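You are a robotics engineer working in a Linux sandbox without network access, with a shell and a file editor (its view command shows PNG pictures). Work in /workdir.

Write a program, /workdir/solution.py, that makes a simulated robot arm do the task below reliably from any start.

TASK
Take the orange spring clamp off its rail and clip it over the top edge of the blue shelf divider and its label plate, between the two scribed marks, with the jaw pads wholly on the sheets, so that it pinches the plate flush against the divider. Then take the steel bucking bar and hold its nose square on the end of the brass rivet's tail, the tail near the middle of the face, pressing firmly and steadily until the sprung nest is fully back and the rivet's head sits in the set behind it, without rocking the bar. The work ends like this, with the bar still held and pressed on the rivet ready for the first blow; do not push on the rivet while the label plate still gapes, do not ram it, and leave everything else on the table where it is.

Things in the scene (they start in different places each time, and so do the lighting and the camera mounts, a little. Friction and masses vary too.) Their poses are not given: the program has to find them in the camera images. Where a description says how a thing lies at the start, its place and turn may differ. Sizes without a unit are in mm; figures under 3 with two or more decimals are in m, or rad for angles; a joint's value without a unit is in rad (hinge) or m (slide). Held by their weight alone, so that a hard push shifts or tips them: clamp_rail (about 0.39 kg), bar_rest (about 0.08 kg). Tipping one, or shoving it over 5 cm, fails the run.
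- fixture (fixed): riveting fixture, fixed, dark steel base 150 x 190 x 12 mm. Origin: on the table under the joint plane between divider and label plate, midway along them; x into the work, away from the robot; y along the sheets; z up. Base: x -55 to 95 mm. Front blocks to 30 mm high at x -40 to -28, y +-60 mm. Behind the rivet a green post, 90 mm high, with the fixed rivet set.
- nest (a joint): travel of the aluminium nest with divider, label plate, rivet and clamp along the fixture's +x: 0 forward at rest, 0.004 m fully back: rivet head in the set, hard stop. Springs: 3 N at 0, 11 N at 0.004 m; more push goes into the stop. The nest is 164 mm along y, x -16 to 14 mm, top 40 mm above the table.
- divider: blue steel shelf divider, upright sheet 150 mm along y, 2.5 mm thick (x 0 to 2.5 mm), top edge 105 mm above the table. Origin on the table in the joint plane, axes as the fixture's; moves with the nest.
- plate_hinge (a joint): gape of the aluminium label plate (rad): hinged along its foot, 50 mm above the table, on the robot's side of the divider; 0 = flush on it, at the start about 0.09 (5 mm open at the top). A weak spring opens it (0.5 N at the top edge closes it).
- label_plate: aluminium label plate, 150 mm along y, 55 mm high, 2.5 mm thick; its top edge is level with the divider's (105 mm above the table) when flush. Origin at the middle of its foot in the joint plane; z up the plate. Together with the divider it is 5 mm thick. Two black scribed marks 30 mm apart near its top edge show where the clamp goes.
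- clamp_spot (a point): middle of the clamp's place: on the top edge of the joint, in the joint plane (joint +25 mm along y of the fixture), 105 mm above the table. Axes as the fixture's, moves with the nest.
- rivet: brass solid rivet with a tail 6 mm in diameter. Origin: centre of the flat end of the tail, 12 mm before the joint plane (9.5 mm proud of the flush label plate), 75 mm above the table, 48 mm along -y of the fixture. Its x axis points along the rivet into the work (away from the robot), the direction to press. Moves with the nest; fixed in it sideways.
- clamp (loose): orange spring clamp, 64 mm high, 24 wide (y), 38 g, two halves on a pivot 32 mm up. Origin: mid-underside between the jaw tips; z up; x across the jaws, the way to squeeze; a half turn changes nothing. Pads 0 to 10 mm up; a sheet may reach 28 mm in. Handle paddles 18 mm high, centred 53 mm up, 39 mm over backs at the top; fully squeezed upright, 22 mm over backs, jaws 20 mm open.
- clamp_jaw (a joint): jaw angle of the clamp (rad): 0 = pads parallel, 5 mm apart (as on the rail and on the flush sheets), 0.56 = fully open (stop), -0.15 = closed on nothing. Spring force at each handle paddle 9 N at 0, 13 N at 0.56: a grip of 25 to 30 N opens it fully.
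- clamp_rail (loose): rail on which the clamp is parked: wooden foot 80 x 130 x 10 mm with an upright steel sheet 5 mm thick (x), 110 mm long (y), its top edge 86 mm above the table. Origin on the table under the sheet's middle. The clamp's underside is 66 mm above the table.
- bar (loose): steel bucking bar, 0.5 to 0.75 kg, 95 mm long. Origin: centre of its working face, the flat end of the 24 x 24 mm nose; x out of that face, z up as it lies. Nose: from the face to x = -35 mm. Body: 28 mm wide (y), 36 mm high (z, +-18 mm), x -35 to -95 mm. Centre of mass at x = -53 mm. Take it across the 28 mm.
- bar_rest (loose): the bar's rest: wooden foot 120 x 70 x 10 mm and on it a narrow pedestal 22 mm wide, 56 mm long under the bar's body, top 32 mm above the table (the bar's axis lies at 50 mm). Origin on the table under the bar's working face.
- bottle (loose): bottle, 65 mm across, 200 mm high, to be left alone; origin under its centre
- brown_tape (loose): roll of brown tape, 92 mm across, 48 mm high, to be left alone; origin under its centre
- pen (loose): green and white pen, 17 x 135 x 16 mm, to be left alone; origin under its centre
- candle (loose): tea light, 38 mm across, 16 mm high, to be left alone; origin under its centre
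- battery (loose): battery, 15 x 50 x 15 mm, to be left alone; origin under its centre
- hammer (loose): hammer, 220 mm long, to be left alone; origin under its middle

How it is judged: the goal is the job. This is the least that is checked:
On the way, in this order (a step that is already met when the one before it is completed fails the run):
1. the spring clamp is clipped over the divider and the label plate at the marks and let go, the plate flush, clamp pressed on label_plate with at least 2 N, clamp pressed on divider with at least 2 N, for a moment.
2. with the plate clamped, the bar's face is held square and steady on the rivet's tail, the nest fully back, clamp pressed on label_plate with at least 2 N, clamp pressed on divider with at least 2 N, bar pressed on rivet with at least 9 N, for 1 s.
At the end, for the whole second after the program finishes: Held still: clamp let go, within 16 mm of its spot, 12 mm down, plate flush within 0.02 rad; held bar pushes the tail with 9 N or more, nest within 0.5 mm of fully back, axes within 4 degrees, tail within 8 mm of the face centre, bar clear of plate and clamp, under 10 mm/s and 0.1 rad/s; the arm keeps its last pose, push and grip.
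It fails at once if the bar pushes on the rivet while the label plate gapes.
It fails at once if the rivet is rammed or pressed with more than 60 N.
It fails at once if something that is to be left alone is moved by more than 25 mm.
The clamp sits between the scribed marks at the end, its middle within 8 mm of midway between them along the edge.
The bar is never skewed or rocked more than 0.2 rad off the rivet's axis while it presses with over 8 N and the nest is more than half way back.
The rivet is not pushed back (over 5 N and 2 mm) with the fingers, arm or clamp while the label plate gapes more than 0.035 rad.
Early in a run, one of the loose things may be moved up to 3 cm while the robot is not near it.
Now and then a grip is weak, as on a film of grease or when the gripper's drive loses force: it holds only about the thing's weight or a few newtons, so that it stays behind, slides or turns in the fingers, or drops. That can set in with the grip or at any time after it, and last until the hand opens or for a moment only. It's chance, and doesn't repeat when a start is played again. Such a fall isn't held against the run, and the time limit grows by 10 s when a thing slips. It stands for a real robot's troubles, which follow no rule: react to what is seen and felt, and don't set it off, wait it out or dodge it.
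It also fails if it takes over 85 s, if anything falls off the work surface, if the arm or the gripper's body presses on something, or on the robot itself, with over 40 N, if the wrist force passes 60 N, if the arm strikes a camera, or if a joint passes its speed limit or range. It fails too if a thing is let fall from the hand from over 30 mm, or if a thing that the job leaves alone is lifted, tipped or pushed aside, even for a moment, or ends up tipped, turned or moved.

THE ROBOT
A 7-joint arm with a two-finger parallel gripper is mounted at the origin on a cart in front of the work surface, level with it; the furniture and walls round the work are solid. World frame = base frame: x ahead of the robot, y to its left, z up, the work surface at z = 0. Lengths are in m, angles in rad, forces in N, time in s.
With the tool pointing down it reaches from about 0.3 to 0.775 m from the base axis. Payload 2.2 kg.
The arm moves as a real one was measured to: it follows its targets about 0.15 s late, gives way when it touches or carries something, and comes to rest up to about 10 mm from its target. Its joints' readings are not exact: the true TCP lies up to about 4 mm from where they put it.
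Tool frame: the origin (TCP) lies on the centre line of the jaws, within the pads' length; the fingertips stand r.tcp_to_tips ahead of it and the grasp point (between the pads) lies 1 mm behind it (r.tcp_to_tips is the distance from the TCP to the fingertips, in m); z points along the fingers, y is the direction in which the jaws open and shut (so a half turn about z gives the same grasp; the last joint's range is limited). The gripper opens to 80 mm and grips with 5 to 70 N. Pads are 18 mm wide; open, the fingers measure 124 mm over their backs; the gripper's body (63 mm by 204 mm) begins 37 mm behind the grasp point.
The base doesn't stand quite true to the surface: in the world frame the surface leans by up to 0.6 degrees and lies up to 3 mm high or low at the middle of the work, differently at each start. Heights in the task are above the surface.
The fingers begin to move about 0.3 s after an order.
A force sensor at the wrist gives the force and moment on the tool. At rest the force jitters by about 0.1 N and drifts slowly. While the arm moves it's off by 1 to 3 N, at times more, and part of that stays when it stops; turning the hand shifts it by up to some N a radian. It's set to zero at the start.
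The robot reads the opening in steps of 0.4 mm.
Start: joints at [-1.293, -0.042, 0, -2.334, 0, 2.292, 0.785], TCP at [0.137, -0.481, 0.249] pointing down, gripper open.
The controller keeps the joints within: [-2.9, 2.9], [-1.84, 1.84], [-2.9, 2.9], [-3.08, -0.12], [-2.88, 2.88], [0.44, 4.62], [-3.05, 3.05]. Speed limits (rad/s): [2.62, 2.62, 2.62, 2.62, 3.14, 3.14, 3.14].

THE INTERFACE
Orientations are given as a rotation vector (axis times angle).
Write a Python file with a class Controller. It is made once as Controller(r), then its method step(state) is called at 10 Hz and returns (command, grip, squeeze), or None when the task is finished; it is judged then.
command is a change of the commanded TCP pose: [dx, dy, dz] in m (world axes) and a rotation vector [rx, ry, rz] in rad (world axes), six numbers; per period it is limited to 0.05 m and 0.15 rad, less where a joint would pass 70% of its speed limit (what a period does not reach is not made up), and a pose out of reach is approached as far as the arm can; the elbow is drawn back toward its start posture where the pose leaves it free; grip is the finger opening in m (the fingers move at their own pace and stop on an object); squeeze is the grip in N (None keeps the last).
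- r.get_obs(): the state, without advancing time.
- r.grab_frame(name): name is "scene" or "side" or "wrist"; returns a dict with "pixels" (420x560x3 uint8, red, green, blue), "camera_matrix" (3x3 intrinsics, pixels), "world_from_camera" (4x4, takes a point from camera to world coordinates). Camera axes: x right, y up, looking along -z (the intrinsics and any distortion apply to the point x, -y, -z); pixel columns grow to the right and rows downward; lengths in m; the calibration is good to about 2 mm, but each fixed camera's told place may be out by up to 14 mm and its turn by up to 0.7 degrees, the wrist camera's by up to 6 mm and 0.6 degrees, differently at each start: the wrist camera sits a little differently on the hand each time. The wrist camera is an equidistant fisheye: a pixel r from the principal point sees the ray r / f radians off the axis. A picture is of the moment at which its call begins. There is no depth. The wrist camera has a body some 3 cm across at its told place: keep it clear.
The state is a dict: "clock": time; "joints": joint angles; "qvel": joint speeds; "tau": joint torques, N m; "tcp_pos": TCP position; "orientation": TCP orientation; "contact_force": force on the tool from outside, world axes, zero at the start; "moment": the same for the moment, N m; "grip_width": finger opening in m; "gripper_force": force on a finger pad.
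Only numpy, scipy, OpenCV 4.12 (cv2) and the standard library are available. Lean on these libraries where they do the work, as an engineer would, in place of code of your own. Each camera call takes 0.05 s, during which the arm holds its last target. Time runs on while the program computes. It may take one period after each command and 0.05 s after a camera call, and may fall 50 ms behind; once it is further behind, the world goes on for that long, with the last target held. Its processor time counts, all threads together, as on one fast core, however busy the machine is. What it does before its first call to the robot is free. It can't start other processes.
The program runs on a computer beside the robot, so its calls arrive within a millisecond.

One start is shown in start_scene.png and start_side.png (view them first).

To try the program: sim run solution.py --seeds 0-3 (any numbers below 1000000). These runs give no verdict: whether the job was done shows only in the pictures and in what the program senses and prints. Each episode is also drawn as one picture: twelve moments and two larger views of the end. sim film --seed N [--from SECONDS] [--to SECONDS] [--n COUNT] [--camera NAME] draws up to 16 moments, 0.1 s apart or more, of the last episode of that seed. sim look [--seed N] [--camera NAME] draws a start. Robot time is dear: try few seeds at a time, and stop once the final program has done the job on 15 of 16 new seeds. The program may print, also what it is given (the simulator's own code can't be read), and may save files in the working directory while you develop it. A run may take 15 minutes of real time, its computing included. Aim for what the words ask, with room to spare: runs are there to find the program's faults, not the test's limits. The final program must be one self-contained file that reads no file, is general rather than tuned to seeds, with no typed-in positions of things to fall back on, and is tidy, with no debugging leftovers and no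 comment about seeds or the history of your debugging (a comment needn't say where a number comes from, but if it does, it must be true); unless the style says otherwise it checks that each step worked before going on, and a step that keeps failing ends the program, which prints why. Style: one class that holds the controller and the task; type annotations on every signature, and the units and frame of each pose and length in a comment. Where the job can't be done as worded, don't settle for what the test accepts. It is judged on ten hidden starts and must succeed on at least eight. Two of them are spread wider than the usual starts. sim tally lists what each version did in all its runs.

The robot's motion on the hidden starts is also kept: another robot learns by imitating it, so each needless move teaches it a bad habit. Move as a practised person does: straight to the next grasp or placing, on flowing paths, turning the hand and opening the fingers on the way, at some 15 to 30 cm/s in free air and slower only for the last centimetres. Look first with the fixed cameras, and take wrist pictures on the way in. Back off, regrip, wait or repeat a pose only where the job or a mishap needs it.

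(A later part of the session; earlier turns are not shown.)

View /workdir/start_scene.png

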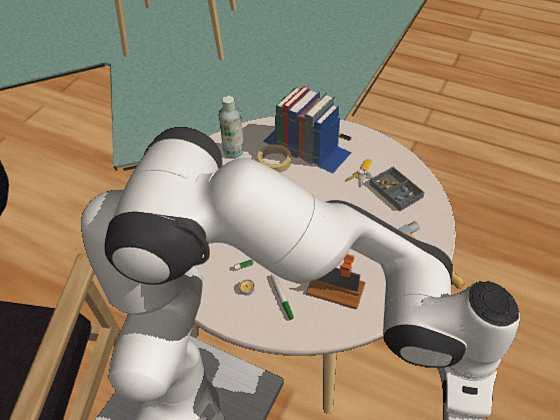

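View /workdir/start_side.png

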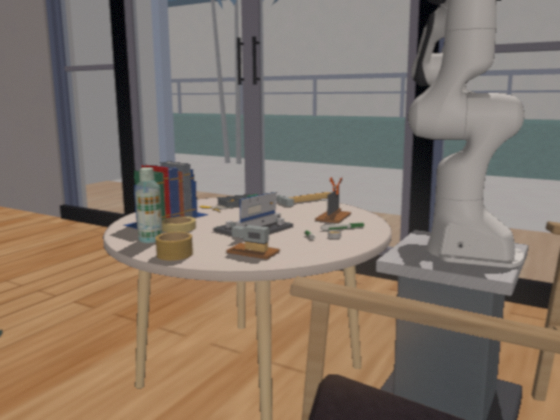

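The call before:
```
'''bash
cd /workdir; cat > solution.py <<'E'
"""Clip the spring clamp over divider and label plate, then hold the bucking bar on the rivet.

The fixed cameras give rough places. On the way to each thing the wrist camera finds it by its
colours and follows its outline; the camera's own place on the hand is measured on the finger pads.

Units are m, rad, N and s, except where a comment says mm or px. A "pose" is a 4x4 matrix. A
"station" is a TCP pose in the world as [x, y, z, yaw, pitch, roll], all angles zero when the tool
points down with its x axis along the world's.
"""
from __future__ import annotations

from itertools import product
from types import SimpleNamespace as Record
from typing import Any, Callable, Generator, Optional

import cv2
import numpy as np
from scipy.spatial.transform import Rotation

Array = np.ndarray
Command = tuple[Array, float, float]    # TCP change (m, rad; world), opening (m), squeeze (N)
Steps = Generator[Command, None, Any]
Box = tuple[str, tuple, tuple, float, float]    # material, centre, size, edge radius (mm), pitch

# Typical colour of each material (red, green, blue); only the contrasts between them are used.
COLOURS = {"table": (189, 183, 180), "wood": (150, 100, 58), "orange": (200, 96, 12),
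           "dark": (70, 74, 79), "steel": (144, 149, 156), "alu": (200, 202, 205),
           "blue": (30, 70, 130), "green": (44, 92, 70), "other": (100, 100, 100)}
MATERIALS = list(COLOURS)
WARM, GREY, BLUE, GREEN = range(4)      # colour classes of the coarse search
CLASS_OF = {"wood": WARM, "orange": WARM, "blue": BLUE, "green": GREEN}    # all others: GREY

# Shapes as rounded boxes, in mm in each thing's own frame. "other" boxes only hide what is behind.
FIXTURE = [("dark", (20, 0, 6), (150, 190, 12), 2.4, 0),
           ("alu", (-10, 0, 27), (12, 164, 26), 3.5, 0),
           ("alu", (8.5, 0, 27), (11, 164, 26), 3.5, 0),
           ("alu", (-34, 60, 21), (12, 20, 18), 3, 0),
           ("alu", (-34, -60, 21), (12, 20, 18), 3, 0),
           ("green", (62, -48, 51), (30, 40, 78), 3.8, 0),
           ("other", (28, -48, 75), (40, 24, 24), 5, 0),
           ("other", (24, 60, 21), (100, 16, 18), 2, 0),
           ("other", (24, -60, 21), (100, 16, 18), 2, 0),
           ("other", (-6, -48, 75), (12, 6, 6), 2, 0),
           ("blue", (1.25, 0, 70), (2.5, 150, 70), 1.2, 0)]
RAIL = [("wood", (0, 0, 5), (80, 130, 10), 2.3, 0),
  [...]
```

```text
side 0
   rail 0.627 [(np.float64(0.4), [414.0, 323.0], -1.01), (np.float64(0.37), [565.0, -321.0], -1.01), (np.float64(0.37), [165.0, 547.0], 0.56), (np.float64(0.21), [387.0, -75.0], -0.74)]
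   rest 0.714 [(np.float64(0.71), [466.0, 313.0], -0.49), (np.float64(0.47), [551.0, -338.0], -1.64), (np.float64(0.45), [226.0, 452.0], -1.01), (np.float64(0.42), [404.0, -128.0], -1.19)]
   fixture 1.073 [(np.float64(0.42), [512.0, 131.0], -0.07), (np.float64(0.36), [889.0, -292.0], -0.94), (np.float64(0.27), [315.0, -384.0], -1.32)]
side 1
   rail 0.496 [(np.float64(0.51), [557.0, -146.0], 0.0), (np.float64(0.37), [511.0, 239.0], -1.19), (np.float64(0.36), [161.0, 554.0], 0.56)]
   rest 0.587 [(np.float64(0.65), [555.0, -72.0], 1.57), (np.float64(0.57), [551.0, 269.0], 0.38), (np.float64(0.39), [239.0, 436.0], -0.94)]
   fixture 0.795 [(np.float64(0.63), [601.0, 63.0], 0.18), (np.float64(0.39), [526.0, -618.0], -1.19)]
side 2
   rail 0.564 [(np.float64(0.38), [133.0, 570.0], 0.49), (np.float64(0.36), [435.0, -79.0], 0.07), (np.float64(0.27), [449.0, 285.0], -1.08), (np.float64(0.12), [789.0, 98.0], -0.74)]
   rest 0.838 [(np.float64(0.54), [441.0, -118.0], -1.32), (np.float64(0.5), [504.0, 267.0], -0.38), (np.float64(0.44), [195.0, 468.0], -1.01), (np.float64(0.13), [582.0, 259.0], -0.56)]
   fixture 1.469 [(np.float64(0.45), [582.0, 68.0], -0.11), (np.float64(0.45), [579.0, 78.0], -0.07), (np.float64(0.39), [363.0, -467.0], -1.19), (np.float64(0.39), [688.0, -346.0], -0.94)]
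side 3
   rail 0.569 [(np.float64(0.58), [475.0, -243.0], -0.88), (np.float64(0.39), [353.0, 257.0], 1.06), (np.float64(0.32), [153.0, 570.0], 0.49), (np.float64(0.32), [333.0, 550.0], 0.63)]
   rest 0.737 [(np.float64(0.62), [506.0, -193.0], 0.69), (np.float64(0.61), [403.0, 233.0], -0.45), (np.float64(0.46), [432.0, 535.0], 0.51), (np.float64(0.37), [208.0, 476.0], -1.01)]
   fixture 1.069 [(np.float64(0.49), [582.0, 33.0], 0.07), (np.float64(0.39), [495.0, -524.0], -1.26), (np.float64(0.35), [334.0, -500.0], -1.32)]
side 4
   rail 0.575 [(np.float64(0.39), [432.0, -50.0], -0.94), (np.float64(0.32), [133.0, 615.0], 0.49), (np.float64(0.3), [374.0, 202.0], -1.12), (np.float64(0.19), [643.0, -507.0], -1.08)]
   rest 0.757 [(np.float64(0.56), [405.0, 181.0], -0.51), (np.float64(0.44), [411.0, 12.0], 1.57), (np.float64(0.41), [208.0, 475.0], -1.01), (np.float64(0.11), [710.0, -443.0], 0.11)]
   fixture 1.454 [(np.float64(0.39), [483.0, 120.0], -0.74), (np.float64(0.38), [482.0, -406.0], -1.26), (np.float64(0.38), [310.0, -331.0], -1.19), (np.float64(0.38), [743.0, -392.0], -0.94)]
side 5
   rail 0.55 [(np.float64(0.63), [544.0, 210.0], 0.0), (np.float64(0.44), [404.0, -131.0], 0.69), (np.float64(0.34), [596.0, -405.0], -0.18), (np.float64(0.3), [237.0, 485.0], 0.49)]
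   rest 0.739 [(np.float64(0.73), [528.0, 273.0], 1.57), (np.float64(0.5), [431.0, -157.0], -0.81), (np.float64(0.48), [587.0, -487.0], -1.57), (np.float64(0.43), [335.0, 529.0], 0.56)]
   fixture 1.047 [(np.float64(0.23), [608.0, 24.0], 0.63), (np.float64(0.21), [326.0, -843.0], 1.44), (np.float64(0.07), [499.0, -268.0], 0.45)]
side 6
   rail 0.534 [(np.float64(0.58), [444.0, 323.0], 0.0), (np.float64(0.36), [158.0, 553.0], 0.49), (np.float64(0.36), [434.0, -289.0], -1.19), (np.float64(0.13), [723.0, -104.0], -1.01)]
   rest 0.725 [(np.float64(0.69), [434.0, 264.0], -1.64), (np.float64(0.55), [487.0, -276.0], 0.25), (np.float64(0.39), [235.0, 434.0], -0.94), (np.float64(0.21), [730.0, -63.0], -1.08)]
   fixture 1.342 [(np.float64(0.39), [610.0, -98.0], -0.11), (np.float64(0.38), [452.0, -597.0], -1.19), (np.float64(0.38), [542.0, -610.0], -1.19), (np.float64(0.3), [656.0, -101.0], 2.0)]
side 7
   rail 0.536 [(np.float64(0.4), [200.0, 500.0], 0.56), (np.float64(0.4), [435.0, -192.0], -0.07), (np.float64(0.38), [459.0, 351.0], 1.01), (np.float64(0.21), [578.0, -278.0], -1.01)]
   rest 0.738 [(np.float64(0.67), [498.0, 339.0], -0.38), (np.float64(0.42), [238.0, 446.0], -1.01), (np.float64(0.41), [431.0, -231.0], -1.5), (np.float64(0.38), [593.0, -354.0], -1.19)]
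   fixture 1.087 [(np.float64(0.36), [553.0, 27.0], -0.18), (np.float64(0.35), [220.0, -483.0], 1.12), (np.float64(0.34), [565.0, 33.0], -0.31)]
side 8
   rail 0.584 [(np.float64(0.53), [485.0, 182.0], -0.31), (np.float64(0.38), [424.0, -258.0], -1.19), (np.float64(0.35), [182.0, 475.0], 0.49), (np.float64(0.28), [608.0, -432.0], -1.08)]
   rest 0.818 [(np.float64(0.62), [472.0, -257.0], -0.31), (np.float64(0.49), [491.0, 225.0], 1.19), (np.float64(0.4), [226.0, 402.0], -1.08), (np.float64(0.36), [624.0, -439.0], -1.19)]
   fixture 1.123 [(np.float64(0.38), [480.0, -621.0], -1.19), (np.float64(0.38), [259.0, -410.0], -1.32), (np.float64(0.36), [806.0, -433.0], 2.07)]
side 9
   rail 0.576 [(np.float64(0.62), [505.0, 222.0], -0.07), (np.float64(0.38), [465.0, -161.0], 0.94), (np.float64(0.37), [465.0, -160.0], 0.83), (np.float64(0.36), [181.0, 501.0], 0.49)]
   rest 0.854 [(np.float64(0.65), [498.0, -182.0], -0.74), (np.float64(0.64), [497.0, -183.0], -0.76), (np.float64(0.6), [487.0, 162.0], -1.7), (np.float64(0.4), [239.0, 448.0], -0.43)]
   fixture 1.204 [(np.float64(0.35), [126.0, -221.0], 1.06), (np.float64(0.2), [602.0, -26.0], 0.56), (np.float64(0.18), [575.0, -339.0], 0.45)]
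side 10
   rail 0.526 [(np.float64(0.34), [160.0, 565.0], 0.49), (np.float64(0.32), [422.0, -66.0], -1.06), (np.float64(0.21), [374.0, 253.0], -1.12), (np.float64(0.14), [686.0, -505.0], -1.12)]
   rest 0.756 [(np.float64(0.51), [424.0, -105.0], -1.39), (np.float64(0.45), [413.0, 239.0], -0.45), (np.float64(0.41), [216.0, 469.0], -1.01), (np.float64(0.07), [719.0, -514.0], 0.0)]
   fixture 1.515 [(np.float64(0.41), [378.0, -326.0], -1.26), (np.float64(0.41), [603.0, -72.0], -0.31), (np.float64(0.38), [280.0, -293.0], -0.83), (np.float64(0.38), [622.0, -87.0], -0.94)]
side 11
   rail 0.536 [(np.float64(0.52), [471.0, 168.0], -1.01), (np.float64(0.38), [185.0, 503.0], 0.49), (np.float64(0.28), [430.0, -144.0], -1.37), (np.float64(0.18), [750.0, -289.0], -1.01)]
   rest 0.689 [(np.float64(0.57), [470.0, -205.0], -1.08), (np.float64(0.53), [530.0, 216.0], 0.49), (np.float64(0.38), [785.0, -278.0], -0.49), (np.float64(0.37), [228.0, 499.0], 0.81)]
   fixture 0.809 [(np.float64(0.34), [208.0, -450.0], 1.19), (np.float64(0.2), [700.0, -143.0], -0.25)]
scene
   rail 0.674 [(np.float64(0.37), [154.0, 521.0], -0.56), (np.float64(0.24), [700.0, -513.0], -1.57), (np.float64(0.21), [235.0, -296.0], -1.08), (np.float64(0.17), [300.0, -367.0], -0.2)]
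   rest 0.943 [(np.float64(0.32), [308.0, -318.0], 1.37), (np.float64(0.21), [227.0, -150.0], 1.64), (np.float64(0.12), [222.0, 526.0], -1.5), (np.float64(-0.03), [593.0, -564.0], -1.5)]
   fixture 1.165 [(np.float64(0.52), [582.0, 50.0], 0.49), (np.float64(0.41), [424.0, -385.0], 1.88), (np.float64(0.39), [340.0, 297.0], 0.56)]
scene
   rail 0.477 [(np.float64(0.4), [336.0, -391.0], -1.5), (np.float64(0.4), [562.0, -139.0], 0.0), (np.float64(0.33), [505.0, -572.0], -1.7), (np.float64(0.31), [523.0, 226.0], 1.46)]
   rest 0.784 [(np.float64(0.67), [569.0, 227.0], -0.07), (np.float64(0.6), [557.0, -196.0], -1.57), (np.float64(0.32), [431.0, -369.0], -0.49), (np.float64(0.24), [601.0, -594.0], -1.12)]
   fixture 1.552 [(np.float64(0.43), [677.0, 443.0], 0.56), (np.float64(0.4), [635.0, -142.0], 0.31), (np.float64(0.39), [209.0, 496.0], 0.69), (np.float64(0.38), [311.0, 545.0], 0.69)]
scene
   rail 0.573 [(np.float64(0.71), [562.0, -139.0], 0.0), (np.float64(0.53), [519.0, 233.0], -1.5), (np.float64(0.41), [337.0, -393.0], -1.5), (np.float64(0.33), [504.0, -506.0], -1.5)]
   rest 0.928 [(np.float64(0.79), [557.0, -196.0], -1.57), (np.float64(0.78), [567.0, 241.0], 0.13), (np.float64(0.3), [425.0, -365.0], -0.49), (np.float64(0.21), [588.0, -572.0], -1.39)]
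   fixture 1.172 [(np.float64(0.52), [604.0, 76.0], 0.18), (np.float64(0.4), [213.0, 436.0], 0.69), (np.float64(0.4), [436.0, 417.0], 0.63)]
scene
   rail 0.527 [(np.float64(0.71), [562.0, -139.0], 0.0), (np.float64(0.45), [519.0, 233.0], -1.5), (np.float64(0.39), [362.0, -406.0], -1.26), (np.float64(0.33), [504.0, -506.0], -1.57)]
   rest 0.881 [(np.float64(0.79), [557.0, -196.0], -1.57), (np.float64(0.76), [567.0, 241.0], 0.13), (np.float64(0.32), [420.0, -370.0], -0.63), (np.float64(0.25), [588.0, -572.0], -1.39)]
   fixture 1.756 [(np.float64(0.65), [599.0, 75.0], 0.18), (np.float64(0.41), [198.0, 330.0], 0.49), (np.float64(0.4), [429.0, 403.0], 0.56), (np.float64(0.2), [615.0, -32.0], 0.07)]
scene
   rail 0.463 [(np.float64(0.65), [413.0, -144.0], 0.45), (np.float64(0.39), [216.0, -301.0], -1.26), (np.float64(0.34), [164.0, 536.0], -0.49)]
   rest 0.591 [(np.float64(0.69), [437.0, -194.0], -1.12), (np.float64(0.35), [293.0, -415.0], -1.5), (np.float64(0.1), [236.0, 585.0], 1.08)]
   fixture 1.254 [(np.float64(0.45), [433.0, -410.0], 0.25), (np.float64(0.44), [562.0, -27.0], 0.38), (np.float64(0.4), [183.0, 209.0], 0.63)]
scene
   rail 0.613 [(np.float64(0.79), [413.0, -144.0], 0.45), (np.float64(0.48), [454.0, 311.0], 1.26), (np.float64(0.42), [307.0, -392.0], -1.26), (np.float64(0.37), [531.0, -448.0], -1.57)]
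   rest 0.898 [(np.float64(0.82), [500.0, 295.0], -0.31), (np.float64(0.73), [437.0, -194.0], -1.12), (np.float64(0.3), [405.0, -375.0], -0.63), (np.float64(0.11), [585.0, -444.0], 0.0)]
   fixture 1.669 [(np.float64(0.42), [160.0, 285.0], 0.63), (np.float64(0.42), [658.0, -132.0], 0.38), (np.float64(0.39), [225.0, 552.0], 0.83), (np.float64(0.38), [590.0, 566.0], 0.63)]
scene
   rail 0.543 [(np.float64(0.78), [413.0, -144.0], 0.45), (np.float64(0.43), [455.0, 309.0], 1.12), (np.float64(0.42), [315.0, -390.0], -1.46), (np.float64(0.36), [481.0, -510.0], -1.64)]
   rest 0.73 [(np.float64(0.74), [501.0, 293.0], -0.31), (np.float64(0.69), [440.0, -192.0], -1.06), (np.float64(0.27), [405.0, -375.0], -0.63), (np.float64(0.1), [585.0, -445.0], 0.0)]
   fixture 1.43 [(np.float64(0.62), [547.0, 82.0], -0.25), (np.float64(0.4), [244.0, 486.0], 0.83), (np.float64(0.39), [512.0, 484.0], 0.69), (np.float64(0.15), [459.0, -82.0], 0.38)]
scene
   rail 0.495 [(np.float64(0.68), [418.0, -142.0], 0.45), (np.float64(0.45), [454.0, 311.0], 1.12), (np.float64(0.38), [349.0, -410.0], -1.32), (np.float64(0.36), [537.0, -449.0], -1.57)]
   rest 0.729 [(np.float64(0.81), [500.0, 295.0], -0.31), (np.float64(0.62), [437.0, -194.0], -1.12), (np.float64(0.29), [413.0, -368.0], -0.43), (np.float64(0.12), [570.0, -614.0], -1.26)]
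   fixture 0.954 [(np.float64(0.64), [545.0, 72.0], -0.25), (np.float64(0.4), [458.0, 444.0], 0.43), (np.float64(0.39), [233.0, 402.0], 0.18)]
wrist 5
   rail 0.29 [(np.float64(0.66), [422.0, -144.0], 0.38), (np.float64(0.47), [269.0, -424.0], -1.12)]
   rest 0.401 [(np.float64(0.83), [396.0, -101.0], 2.07), (np.float64(0.1), [219.0, -247.0], 2.0)]
   fixture 0.751 [(np.float64(0.43), [146.0, -168.0], 0.49), (np.float64(0.23), [461.0, -83.0], -0.45)]
wrist 6
   rail 0.228 [(np.float64(0.66), [419.0, -146.0], 0.43), (np.float64(0.43), [214.0, -407.0], -1.06)]
   rest 0.338 [(np.float64(0.67), [400.0, -99.0], 2.02), (np.float64(0.15), [149.0, -460.0], -2.51)]
   fixture 0.79 [(np.float64(0.34), [549.0, 75.0], -0.25), (np.float64(0.3), [181.0, -184.0], 0.94)]
wrist 7
   rail 0.228 [(np.float64(0.7), [418.0, -146.0], 0.45), (np.float64(0.41), [225.0, -284.0], -1.08)]
   rest 0.413 [(np.float64(0.46), [400.0, -99.0], 1.95), (np.float64(0.45), [163.0, -391.0], -1.06)]
   fixture 0.402 [(np.float64(0.5), [548.0, 73.0], -0.31)]
wrist 16
   rail 0.251 [(np.float64(0.35), [416.0, -152.0], 0.43), (np.float64(0.06), [457.0, 218.0], -0.18)]
   rest 0.362 [(np.float64(0.39), [452.0, -180.0], -0.81), (np.float64(0.09), [530.0, 234.0], -1.06)]
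   fixture 0.882 [(np.float64(0.79), [545.0, 71.0], -0.25), (np.float64(0.41), [128.0, 232.0], 1.01)]
wrist 18
   rail 0.311 [(np.float64(0.5), [441.0, 310.0], 1.19), (np.float64(0.34), [423.0, 312.0], -1.77)]
   rest 0.426 [(np.float64(0.77), [493.0, 289.0], -0.38), (np.float64(0.28), [341.0, 427.0], 1.01)]
   fixture 0.796 [(np.float64(0.82), [544.0, 70.0], -0.25), (np.float64(0.21), [263.0, 379.0], -2.58)]
wrist 27
   rail 0.29 [(np.float64(0.51), [436.0, 306.0], 1.26), (np.float64(0.39), [497.0, 506.0], -0.07)]
   rest 0.476 [(np.float64(0.81), [494.0, 286.0], -0.38), (np.float64(0.48), [566.0, 493.0], 0.11)]
   fixture 0.883 [(np.float64(0.14), [436.0, 320.0], 0.25), (np.float64(0.11), [468.0, 103.0], -0.38)]
wrist 29
   rail 0.342 [(np.float64(0.39), [396.0, 470.0], 0.38), (np.float64(0.39), [439.0, 301.0], 1.26)]
   rest 0.471 [(np.float64(0.85), [495.0, 283.0], -0.38), (np.float64(0.44), [529.0, 455.0], -0.81)]
   fixture 0.866 [(np.float64(0.17), [201.0, 365.0], 0.81), (np.float64(0.16), [361.0, 325.0], -0.94)]
```

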